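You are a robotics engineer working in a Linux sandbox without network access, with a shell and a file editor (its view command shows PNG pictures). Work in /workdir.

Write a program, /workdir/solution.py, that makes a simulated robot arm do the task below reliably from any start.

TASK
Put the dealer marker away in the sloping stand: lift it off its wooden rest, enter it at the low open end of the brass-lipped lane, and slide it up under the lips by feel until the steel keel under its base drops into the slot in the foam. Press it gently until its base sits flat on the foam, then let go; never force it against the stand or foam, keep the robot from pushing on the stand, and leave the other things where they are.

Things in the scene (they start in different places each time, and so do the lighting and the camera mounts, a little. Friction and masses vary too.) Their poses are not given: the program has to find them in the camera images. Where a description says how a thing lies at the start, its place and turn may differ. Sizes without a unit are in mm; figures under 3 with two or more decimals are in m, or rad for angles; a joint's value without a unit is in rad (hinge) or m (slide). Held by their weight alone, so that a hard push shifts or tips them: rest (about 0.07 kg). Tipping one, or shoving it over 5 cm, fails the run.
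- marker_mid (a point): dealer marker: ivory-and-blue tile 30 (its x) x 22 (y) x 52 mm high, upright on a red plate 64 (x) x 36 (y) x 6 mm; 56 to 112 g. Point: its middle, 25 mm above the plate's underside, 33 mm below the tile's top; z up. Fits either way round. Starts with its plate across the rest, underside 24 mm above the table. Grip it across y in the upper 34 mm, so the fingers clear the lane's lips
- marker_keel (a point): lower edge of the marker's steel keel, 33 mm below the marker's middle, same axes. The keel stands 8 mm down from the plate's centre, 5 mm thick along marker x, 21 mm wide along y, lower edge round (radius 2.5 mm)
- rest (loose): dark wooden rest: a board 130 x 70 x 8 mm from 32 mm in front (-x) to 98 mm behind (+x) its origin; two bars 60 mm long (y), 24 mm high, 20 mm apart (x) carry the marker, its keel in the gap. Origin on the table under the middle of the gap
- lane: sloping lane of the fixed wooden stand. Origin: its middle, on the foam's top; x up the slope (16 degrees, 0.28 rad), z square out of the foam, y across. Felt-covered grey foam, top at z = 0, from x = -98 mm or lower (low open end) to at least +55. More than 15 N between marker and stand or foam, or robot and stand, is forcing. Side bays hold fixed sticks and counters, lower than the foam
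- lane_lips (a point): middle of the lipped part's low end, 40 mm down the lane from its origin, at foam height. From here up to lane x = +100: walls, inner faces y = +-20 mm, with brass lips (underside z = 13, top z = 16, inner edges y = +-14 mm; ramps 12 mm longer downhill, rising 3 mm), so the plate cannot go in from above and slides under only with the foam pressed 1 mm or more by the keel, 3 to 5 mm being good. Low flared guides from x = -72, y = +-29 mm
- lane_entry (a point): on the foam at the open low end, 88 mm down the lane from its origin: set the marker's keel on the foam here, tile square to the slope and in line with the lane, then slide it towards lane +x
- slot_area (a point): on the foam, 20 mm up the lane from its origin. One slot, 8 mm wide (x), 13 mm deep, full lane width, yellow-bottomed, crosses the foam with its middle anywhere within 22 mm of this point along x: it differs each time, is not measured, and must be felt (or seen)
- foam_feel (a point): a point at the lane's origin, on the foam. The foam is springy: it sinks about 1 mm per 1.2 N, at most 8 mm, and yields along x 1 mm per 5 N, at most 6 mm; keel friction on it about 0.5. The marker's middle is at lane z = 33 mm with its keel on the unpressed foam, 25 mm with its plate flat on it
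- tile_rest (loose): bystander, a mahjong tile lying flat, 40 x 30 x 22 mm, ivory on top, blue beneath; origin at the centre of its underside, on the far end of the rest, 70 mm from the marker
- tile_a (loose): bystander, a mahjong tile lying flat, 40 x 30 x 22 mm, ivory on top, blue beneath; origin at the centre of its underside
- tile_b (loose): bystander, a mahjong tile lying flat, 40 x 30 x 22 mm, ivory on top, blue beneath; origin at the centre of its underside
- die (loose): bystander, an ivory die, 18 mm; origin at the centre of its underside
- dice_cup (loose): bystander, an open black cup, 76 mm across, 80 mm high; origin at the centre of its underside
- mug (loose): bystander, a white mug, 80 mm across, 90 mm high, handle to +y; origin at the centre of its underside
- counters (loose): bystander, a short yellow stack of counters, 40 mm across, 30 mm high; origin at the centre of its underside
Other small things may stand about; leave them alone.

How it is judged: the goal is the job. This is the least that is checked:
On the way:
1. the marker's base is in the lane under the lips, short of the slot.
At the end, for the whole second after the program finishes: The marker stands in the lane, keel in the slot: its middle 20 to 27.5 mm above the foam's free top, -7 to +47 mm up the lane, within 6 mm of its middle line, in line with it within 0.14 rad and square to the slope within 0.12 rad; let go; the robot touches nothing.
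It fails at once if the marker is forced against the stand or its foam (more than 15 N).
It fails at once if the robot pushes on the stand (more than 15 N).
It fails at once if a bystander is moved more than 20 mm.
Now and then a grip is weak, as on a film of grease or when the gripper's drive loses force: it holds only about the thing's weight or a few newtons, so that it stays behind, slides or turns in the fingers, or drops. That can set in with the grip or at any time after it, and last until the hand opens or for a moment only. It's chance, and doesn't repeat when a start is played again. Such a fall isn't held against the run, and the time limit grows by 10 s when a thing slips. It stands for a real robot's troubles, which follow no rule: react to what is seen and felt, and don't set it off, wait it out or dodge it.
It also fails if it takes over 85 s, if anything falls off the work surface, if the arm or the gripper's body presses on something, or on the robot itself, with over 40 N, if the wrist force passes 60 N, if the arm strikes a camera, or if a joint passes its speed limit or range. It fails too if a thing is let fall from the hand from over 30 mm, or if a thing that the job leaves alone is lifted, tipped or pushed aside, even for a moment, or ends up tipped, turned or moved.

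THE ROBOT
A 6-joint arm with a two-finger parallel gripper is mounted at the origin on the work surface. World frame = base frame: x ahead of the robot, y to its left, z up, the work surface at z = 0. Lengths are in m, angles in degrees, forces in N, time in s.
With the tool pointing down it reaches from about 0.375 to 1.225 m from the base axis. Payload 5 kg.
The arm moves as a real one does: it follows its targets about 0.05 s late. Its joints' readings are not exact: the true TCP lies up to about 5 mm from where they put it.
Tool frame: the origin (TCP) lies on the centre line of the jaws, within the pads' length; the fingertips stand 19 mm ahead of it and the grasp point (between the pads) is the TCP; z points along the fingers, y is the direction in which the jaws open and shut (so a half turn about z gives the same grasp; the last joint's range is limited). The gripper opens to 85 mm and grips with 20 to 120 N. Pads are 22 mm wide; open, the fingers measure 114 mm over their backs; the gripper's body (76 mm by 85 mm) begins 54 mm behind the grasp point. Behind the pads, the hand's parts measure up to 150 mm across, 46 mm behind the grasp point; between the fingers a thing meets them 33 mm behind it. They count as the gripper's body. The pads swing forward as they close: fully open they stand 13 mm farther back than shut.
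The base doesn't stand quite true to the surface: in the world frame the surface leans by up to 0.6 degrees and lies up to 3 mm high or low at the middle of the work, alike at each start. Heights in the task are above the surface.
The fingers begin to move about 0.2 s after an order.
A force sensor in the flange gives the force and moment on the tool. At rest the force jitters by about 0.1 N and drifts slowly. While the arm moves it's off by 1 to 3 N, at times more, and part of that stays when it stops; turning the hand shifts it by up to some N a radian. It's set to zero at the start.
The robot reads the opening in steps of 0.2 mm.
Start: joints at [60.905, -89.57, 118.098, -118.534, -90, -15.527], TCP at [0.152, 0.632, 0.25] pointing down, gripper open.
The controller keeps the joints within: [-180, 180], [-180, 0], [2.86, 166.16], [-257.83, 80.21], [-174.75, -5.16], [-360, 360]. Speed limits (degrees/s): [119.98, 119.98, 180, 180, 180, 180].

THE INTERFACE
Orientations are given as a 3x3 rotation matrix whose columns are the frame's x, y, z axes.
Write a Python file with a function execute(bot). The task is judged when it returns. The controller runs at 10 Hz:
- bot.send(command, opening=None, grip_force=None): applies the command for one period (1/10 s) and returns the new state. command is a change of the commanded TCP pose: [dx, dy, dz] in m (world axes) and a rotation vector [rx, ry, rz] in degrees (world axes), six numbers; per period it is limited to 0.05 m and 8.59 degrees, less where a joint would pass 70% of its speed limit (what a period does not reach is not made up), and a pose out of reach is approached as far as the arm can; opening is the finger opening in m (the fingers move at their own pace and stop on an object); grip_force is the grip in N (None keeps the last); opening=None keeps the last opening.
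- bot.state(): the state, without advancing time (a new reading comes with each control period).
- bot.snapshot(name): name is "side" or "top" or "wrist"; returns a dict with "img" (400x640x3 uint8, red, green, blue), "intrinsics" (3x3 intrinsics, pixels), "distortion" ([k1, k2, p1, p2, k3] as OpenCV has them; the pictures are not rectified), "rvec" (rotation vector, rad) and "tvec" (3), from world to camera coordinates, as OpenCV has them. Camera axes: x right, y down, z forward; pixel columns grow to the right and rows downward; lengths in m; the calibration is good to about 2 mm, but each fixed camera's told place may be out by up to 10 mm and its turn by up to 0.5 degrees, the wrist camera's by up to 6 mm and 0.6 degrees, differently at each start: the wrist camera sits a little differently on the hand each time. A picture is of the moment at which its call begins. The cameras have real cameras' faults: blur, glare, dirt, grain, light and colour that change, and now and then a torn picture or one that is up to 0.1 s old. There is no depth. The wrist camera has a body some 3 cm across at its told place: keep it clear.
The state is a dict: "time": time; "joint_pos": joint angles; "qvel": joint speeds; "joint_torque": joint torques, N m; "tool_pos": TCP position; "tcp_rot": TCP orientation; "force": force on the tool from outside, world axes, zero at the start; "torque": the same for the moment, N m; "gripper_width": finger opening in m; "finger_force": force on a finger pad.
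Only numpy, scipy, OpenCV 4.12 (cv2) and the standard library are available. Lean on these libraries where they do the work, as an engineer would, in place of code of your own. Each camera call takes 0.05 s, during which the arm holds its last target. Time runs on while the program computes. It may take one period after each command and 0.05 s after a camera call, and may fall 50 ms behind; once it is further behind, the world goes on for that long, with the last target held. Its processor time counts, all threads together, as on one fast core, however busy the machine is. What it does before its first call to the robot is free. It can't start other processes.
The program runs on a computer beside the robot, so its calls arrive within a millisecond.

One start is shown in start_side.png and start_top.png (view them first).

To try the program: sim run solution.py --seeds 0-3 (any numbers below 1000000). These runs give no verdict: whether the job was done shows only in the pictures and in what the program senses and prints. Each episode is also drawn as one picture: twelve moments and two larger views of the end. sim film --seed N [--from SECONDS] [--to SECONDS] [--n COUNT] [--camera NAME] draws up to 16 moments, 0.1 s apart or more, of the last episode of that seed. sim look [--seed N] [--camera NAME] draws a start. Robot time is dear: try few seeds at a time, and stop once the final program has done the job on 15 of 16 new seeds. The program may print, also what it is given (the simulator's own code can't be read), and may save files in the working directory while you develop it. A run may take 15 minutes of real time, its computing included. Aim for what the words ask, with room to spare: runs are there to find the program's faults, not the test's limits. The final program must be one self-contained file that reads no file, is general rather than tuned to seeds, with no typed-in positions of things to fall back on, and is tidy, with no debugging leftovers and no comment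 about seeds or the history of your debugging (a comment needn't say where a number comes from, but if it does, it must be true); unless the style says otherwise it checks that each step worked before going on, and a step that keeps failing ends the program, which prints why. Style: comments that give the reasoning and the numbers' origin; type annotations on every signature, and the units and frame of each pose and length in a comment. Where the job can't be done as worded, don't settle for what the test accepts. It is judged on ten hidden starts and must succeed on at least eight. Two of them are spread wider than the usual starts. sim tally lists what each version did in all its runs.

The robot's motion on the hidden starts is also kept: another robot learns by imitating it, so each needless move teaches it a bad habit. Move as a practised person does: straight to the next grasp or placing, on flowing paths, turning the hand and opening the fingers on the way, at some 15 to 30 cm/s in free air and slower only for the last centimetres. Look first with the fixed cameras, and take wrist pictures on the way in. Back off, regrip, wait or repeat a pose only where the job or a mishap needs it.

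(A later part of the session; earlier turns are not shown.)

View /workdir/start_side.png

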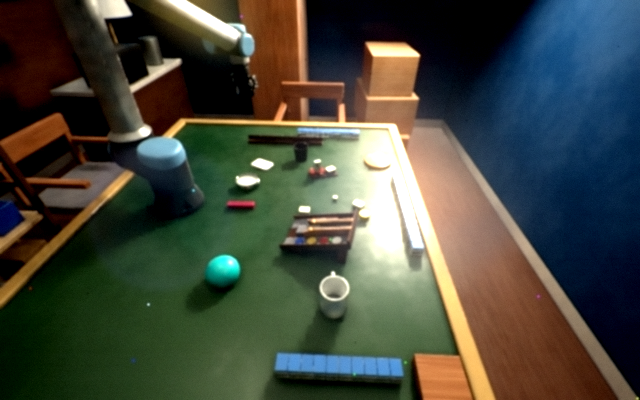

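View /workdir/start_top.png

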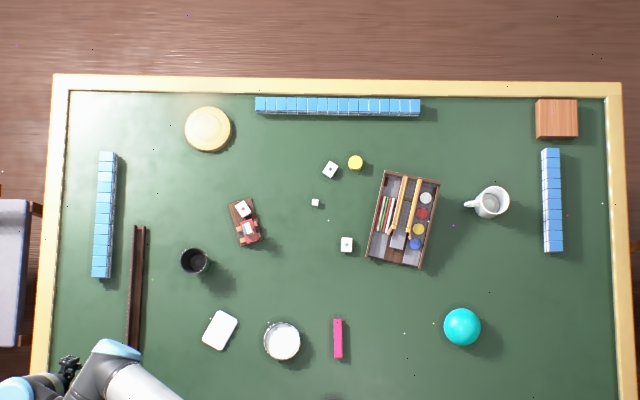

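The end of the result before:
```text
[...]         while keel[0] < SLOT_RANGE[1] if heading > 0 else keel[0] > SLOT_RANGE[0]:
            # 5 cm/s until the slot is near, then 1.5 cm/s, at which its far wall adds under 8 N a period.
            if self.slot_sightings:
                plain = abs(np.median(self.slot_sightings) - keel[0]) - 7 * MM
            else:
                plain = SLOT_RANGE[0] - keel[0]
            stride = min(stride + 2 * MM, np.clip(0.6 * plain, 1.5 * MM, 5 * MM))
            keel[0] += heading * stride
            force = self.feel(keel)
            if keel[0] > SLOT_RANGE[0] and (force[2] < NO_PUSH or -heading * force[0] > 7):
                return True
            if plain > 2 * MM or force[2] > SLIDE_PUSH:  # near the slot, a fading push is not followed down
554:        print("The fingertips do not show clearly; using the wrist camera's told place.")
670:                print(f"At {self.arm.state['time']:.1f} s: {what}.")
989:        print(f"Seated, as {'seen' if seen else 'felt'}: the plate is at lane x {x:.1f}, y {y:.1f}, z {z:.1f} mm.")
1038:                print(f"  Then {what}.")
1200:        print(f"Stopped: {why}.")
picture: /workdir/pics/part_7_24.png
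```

```bash
cd /workdir && grep -c "false_drops += 1" solution.py; md5sum solution.py; sim run solution.py --seeds 3000-3003; sim run solution.py --seeds 3004-3007
```

```text
1
fc1c37a032b4ccf064f103e750afbfa5  solution.py
seed 3000: ran (14.76 s, 0.16 s of it while the program computed)
  peaks (forces smoothed over 0.04 s; joint_speed as a share of its limit): {'wrist_N': 6.43, 'joint_speed': 0.38}
  printed:
    Seated, as seen: the plate is at lane x 28.7, y -1.4, z -1.5 mm.
seed 3001: ran (14.24 s, 0.24 s of it while the program computed)
  peaks (forces smoothed over 0.04 s; joint_speed as a share of its limit): {'wrist_N': 6.31, 'joint_speed': 0.48}
  printed:
    Seated, as seen: the plate is at lane x 17.5, y -1.4, z -1.5 mm.
seed 3002: ran (14.65 s, 0.15 s of it while the program computed)
  peaks (forces smoothed over 0.04 s; joint_speed as a share of its limit): {'wrist_N': 6.1, 'joint_speed': 0.41}
  printed:
    Seated, as seen: the plate is at lane x 25.8, y -0.8, z -1.6 mm.
seed 3003: ran (16.37 s, 0.23 s of it while the program computed)
  peaks (forces smoothed over 0.04 s; joint_speed as a share of its limit): {'wrist_N': 6.13, 'joint_speed': 0.38}
  printed:
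    Seated, as seen: the plate is at lane x 38.5, y -0.2, z -1.4 mm.
seed 3000 drawn, picture: /workdir/pics/film_61_3000.png
seed 3001 drawn, picture: /workdir/pics/film_61_3001.png
seed 3002 drawn, picture: /workdir/pics/film_61_3002.png
seed 3003 drawn, picture: /workdir/pics/film_61_3003.png
4 run
seed 3004: ran (15.47 s, 0.38 s of it while the program computed)
  peaks (forces smoothed over 0.04 s; joint_speed as a share of its limit): {'wrist_N': 6.53, 'joint_speed': 0.32}
  printed:
    Seated, as seen: the plate is at lane x 16.2, y -1.4, z -1.5 mm.
seed 3005: ran (14.1 s, 0.25 s of it while the program computed)
  peaks (forces smoothed over 0.04 s; joint_speed as a share of its limit): {'wrist_N': 7.3, 'joint_speed': 0.34}
  printed:
    Seated, as seen: the plate is at lane x 37.4, y -1.1, z -1.3 mm.
seed 3006: ran (13.97 s, 0.22 s of it while the program computed)
  peaks (forces smoothed over 0.04 s; joint_speed as a share of its limit): {'wrist_N': 6.16, 'joint_speed': 0.4}
  printed:
    Seated, as seen: the plate is at lane x 9.3, y -0.4, z -1.3 mm.
seed 3007: ran (14.48 s, 0.18 s of it while the program computed)
  peaks (forces smoothed over 0.04 s; joint_speed as a share of its limit): {'wrist_N': 5.57, 'joint_speed': 0.37}
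  printed:
    Seated, as seen: the plate is at lane x 23.5, y -0.6, z -1.7 mm.
seed 3004 drawn, picture: /workdir/pics/film_65_3004.png
seed 3005 drawn, picture: /workdir/pics/film_65_3005.png
seed 3006 drawn, picture: /workdir/pics/film_65_3006.png
seed 3007 drawn, picture: /workdir/pics/film_65_3007.png
4 run
```

```bash
cd /workdir && sim run solution.py --seeds 3008-3011; sim run solution.py --seeds 3012-3015
python3 - <<'E'
import cv2,glob,numpy as np
ims=[]
for s in range(3000,3016):
    f=sorted(glob.glob(f'pics/film_*_{s}.png'))[-1]
    im=cv2.imread(f); a=cv2.resize(im[675:,:600],(400,300),interpolation=cv2.INTER_AREA)
    cv2.putText(a,str(s),(320,25),0,0.7,(0,255,255),2); ims.append(a)
cv2.imwrite('pics/final_ends.png',np.vstack([np.hstack(ims[i:i+4]) for i in range(0,16,4)]))
E
```

```text
seed 3008: ran (15.75 s, 0.15 s of it while the program computed)
  peaks (forces smoothed over 0.04 s; joint_speed as a share of its limit): {'wrist_N': 7.11, 'joint_speed': 0.35}
  printed:
    Seated, as seen: the plate is at lane x 30.7, y -0.9, z -1.6 mm.
seed 3009: ran (14.67 s, 0.28 s of it while the program computed)
  peaks (forces smoothed over 0.04 s; joint_speed as a share of its limit): {'wrist_N': 6.55, 'joint_speed': 0.4}
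  printed:
    Seated, as seen: the plate is at lane x 19.0, y -0.5, z -1.4 mm.
seed 3010: ran (13.97 s, 0.37 s of it while the program computed)
  peaks (forces smoothed over 0.04 s; joint_speed as a share of its limit): {'wrist_N': 6.32, 'joint_speed': 0.31}
  printed:
    Seated, as seen: the plate is at lane x 22.7, y -0.5, z -1.1 mm.
seed 3011: ran (15.61 s, 0.41 s of it while the program computed)
  peaks (forces smoothed over 0.04 s; joint_speed as a share of its limit): {'wrist_N': 7.16, 'joint_speed': 0.39}
  printed:
    Seated, as seen: the plate is at lane x 18.2, y -0.8, z -1.2 mm.
seed 3008 drawn, picture: /workdir/pics/film_69_3008.png
seed 3009 drawn, picture: /workdir/pics/film_69_3009.png
seed 3010 drawn, picture: /workdir/pics/film_69_3010.png
seed 3011 drawn, picture: /workdir/pics/film_69_3011.png
4 run
seed 3012: ran (14.12 s, 0.23 s of it while the program computed)
  peaks (forces smoothed over 0.04 s; joint_speed as a share of its limit): {'wrist_N': 6.7, 'joint_speed': 0.45}
  printed:
    Seated, as seen: the plate is at lane x 33.0, y -1.5, z -1.6 mm.
seed 3013: ran (13.88 s, 0.23 s of it while the program computed)
  peaks (forces smoothed over 0.04 s; joint_speed as a share of its limit): {'wrist_N': 6.21, 'joint_speed': 0.46}
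  printed:
    Seated, as seen: the plate is at lane x 9.6, y -0.6, z -1.2 mm.
seed 3014: ran (18.64 s, 0.14 s of it while the program computed)
  peaks (forces smoothed over 0.04 s; joint_speed as a share of its limit): {'wrist_N': 6.54, 'joint_speed': 0.32}
  printed:
    At 5.0 s: the grip gave way at the lift.
    At 7.7 s: the grip gave way at the lift.
    Seated, as seen: the plate is at lane x 13.4, y -0.1, z -1.0 mm.
seed 3015: ran (16.47 s, 0.42 s of it while the program computed)
  peaks (forces smoothed over 0.04 s; joint_speed as a share of its limit): {'wrist_N': 6.96, 'joint_speed': 0.36}
  printed:
    At 4.6 s: the grip gave way at the lift.
    Seated, as seen: the plate is at lane x -4.0, y -0.7, z -1.7 mm.
seed 3012 drawn, picture: /workdir/pics/film_73_3012.png
seed 3013 drawn, picture: /workdir/pics/film_73_3013.png
seed 3014 drawn, picture: /workdir/pics/film_73_3014.png
seed 3015 drawn, picture: /workdir/pics/film_73_3015.png
4 run
```

View /workdir/pics/final_ends.png

```bash
cd /workdir && sim tally | tail -15; md5sum solution.py; sim film --seed 3015 --from 3.6 --to 6.6 --n 12 --camera wrist; sim film --seed 3014 --from 4.0 --to 9.5 --n 12 --camera wrist
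```

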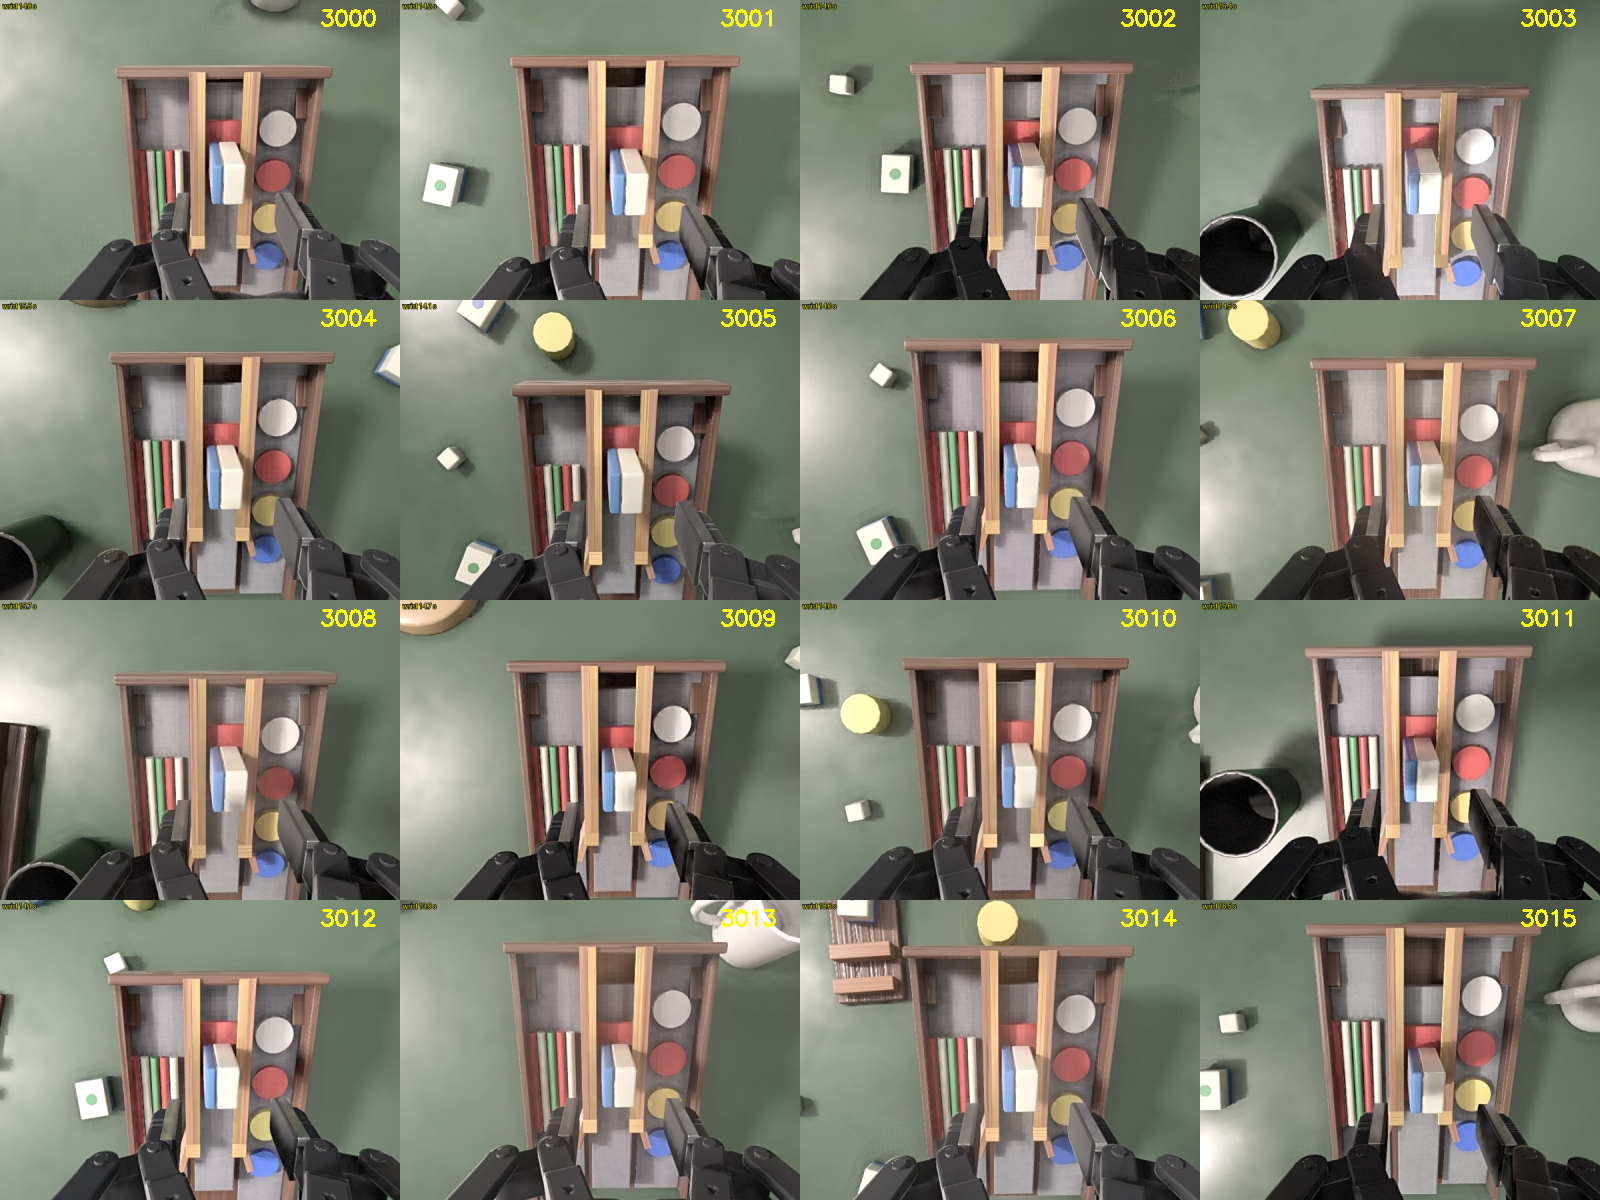

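```text
versions 1-16: 26 runs
version 17, dev/inj_20.py: 1 runs, on seeds 20; peak wrist force 6 N, highest fall 0 mm, largest shift of a thing to be left alone 0 mm
version 18, dev/inj_21.py: 1 runs, on seeds 21; peak wrist force 6 N, highest fall 27 mm, largest shift of a thing to be left alone 5 mm
version 19, dev/inj_22.py: 1 runs, on seeds 22; peak wrist force 7 N, highest fall 21 mm, largest shift of a thing to be left alone 0 mm
version 20, solution.py: 4 runs, on seeds 123,135-137; peak wrist force 7 N, highest fall 0 mm, largest shift of a thing to be left alone 0 mm
version 21, solution.py: 16 runs, on seeds 2000-2015; peak wrist force 7 N, highest fall 0 mm, largest shift of a thing to be left alone 0 mm
version 22, dev/run.py: 2 runs, on seeds 2002,2008; peak wrist force 7 N, highest fall 0 mm, largest shift of a thing to be left alone 0 mm
version 23, dev/run.py: 2 runs, on seeds 2002,2008; peak wrist force 7 N, highest fall 0 mm, largest shift of a thing to be left alone 0 mm
version 24, dev/inj_23.py: 1 runs, on seeds 23; peak wrist force 6 N, highest fall 0 mm, largest shift of a thing to be left alone 0 mm
version 25, dev/inj_24.py: 1 runs, on seeds 24; peak wrist force 70 N, highest fall 64 mm, largest shift of a thing to be left alone 5 mm
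version 26, dev/inj_24.py: 1 runs, on seeds 24; peak wrist force 17 N, highest fall 74 mm, largest shift of a thing to be left alone 4 mm
version 27, dev/inj_19.py: 1 runs, on seeds 19; peak wrist force 16 N, highest fall 63 mm, largest shift of a thing to be left alone 0 mm
version 28, solution.py as it stands: 16 runs, on seeds 3000-3015; peak wrist force 7 N, highest fall 0 mm, largest shift of a thing to be left alone 0 mm
fc1c37a032b4ccf064f103e750afbfa5  solution.py
picture: /workdir/pics/part_8_3015.png
picture: /workdir/pics/part_9_3014.png
```

View /workdir/pics/part_8_3015.png

View /workdir/pics/part_9_3014.png

```bash
cd /workdir && sim film --seed 3015 --from 11.5 --to 15.9 --n 12 --camera wrist
```

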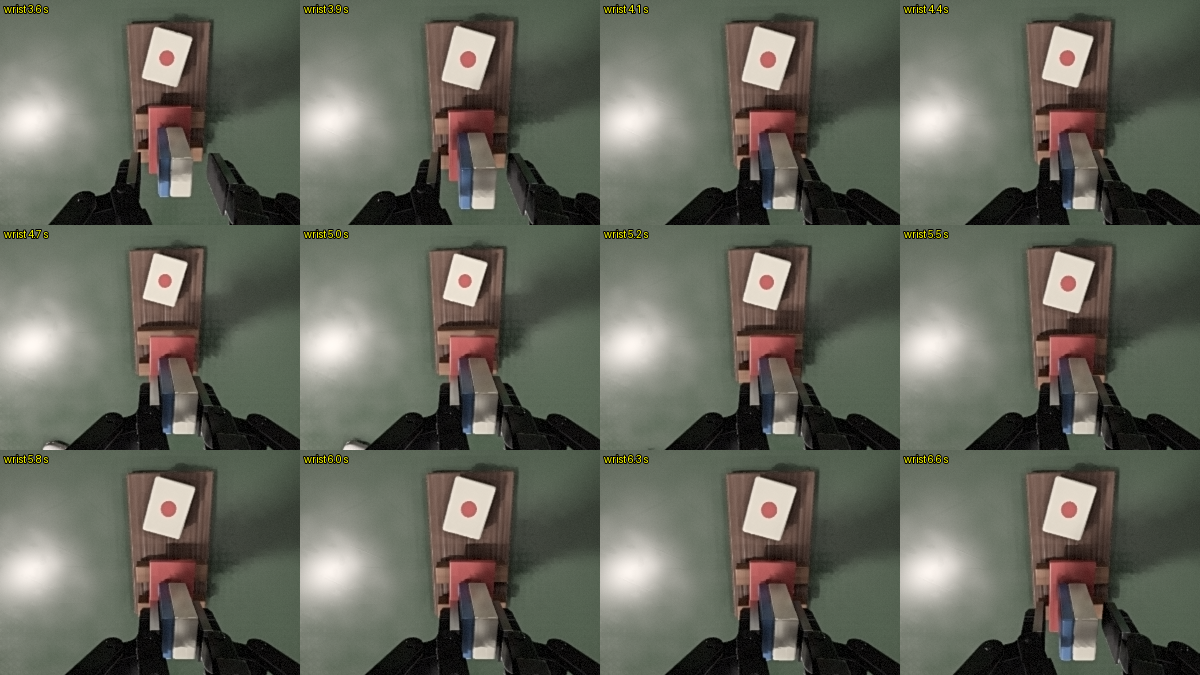

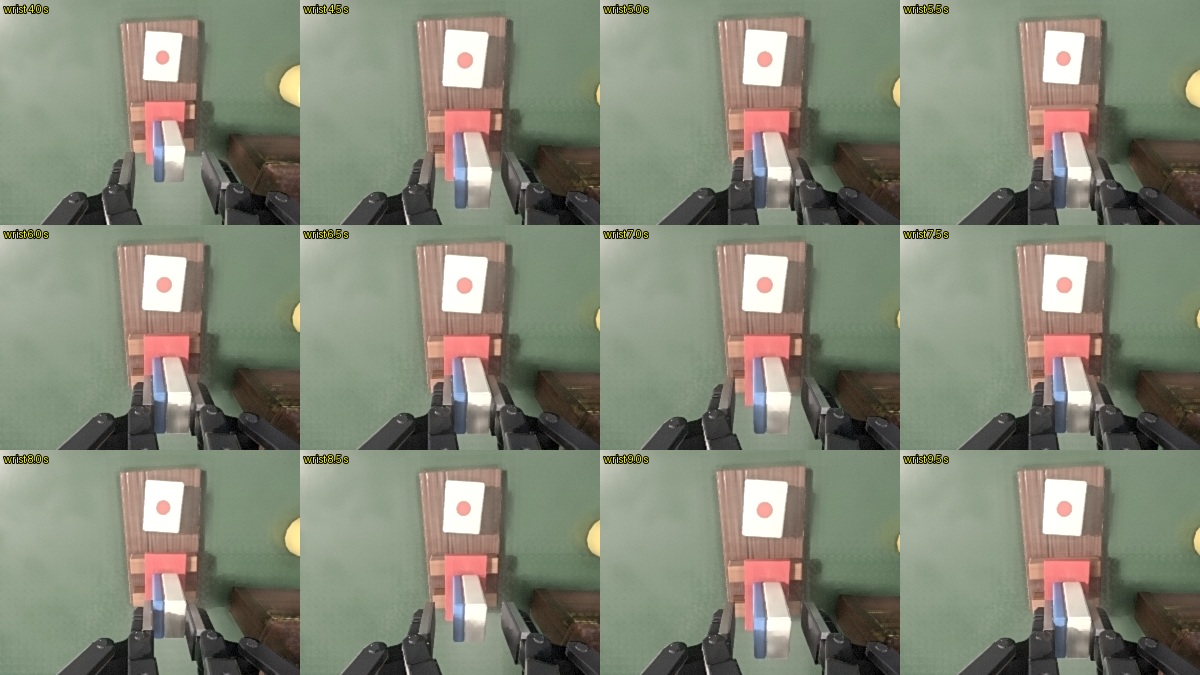

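```text
picture: /workdir/pics/part_10_3015.png
```

View /workdir/pics/part_10_3015.png

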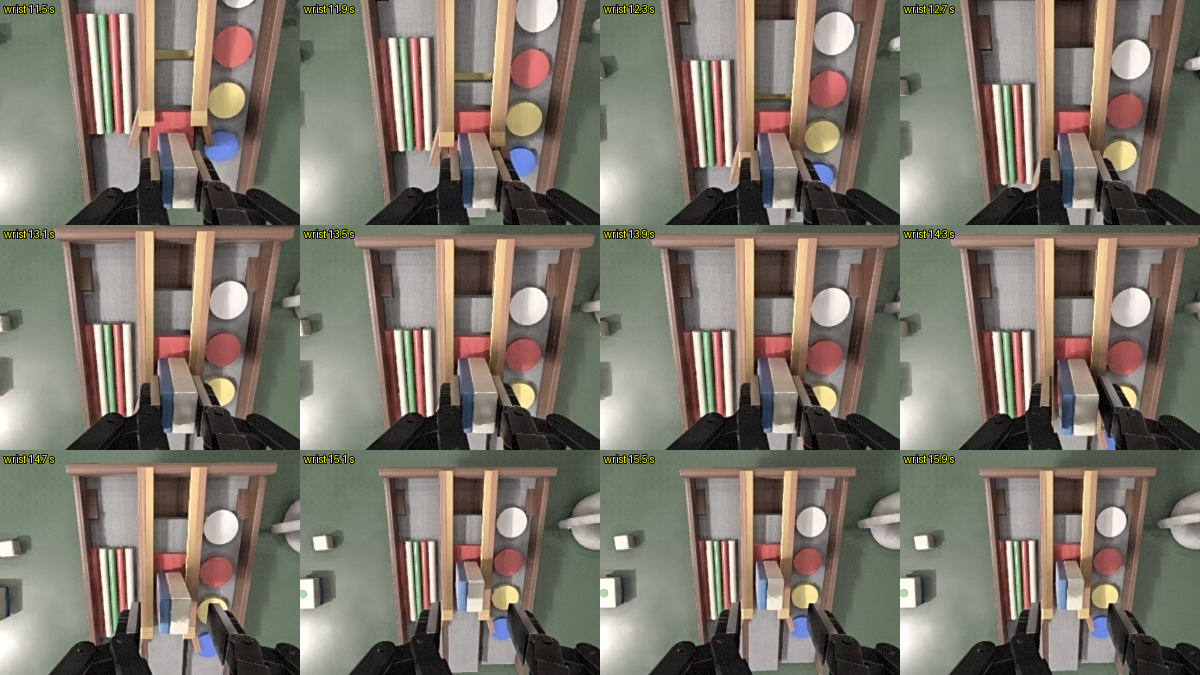

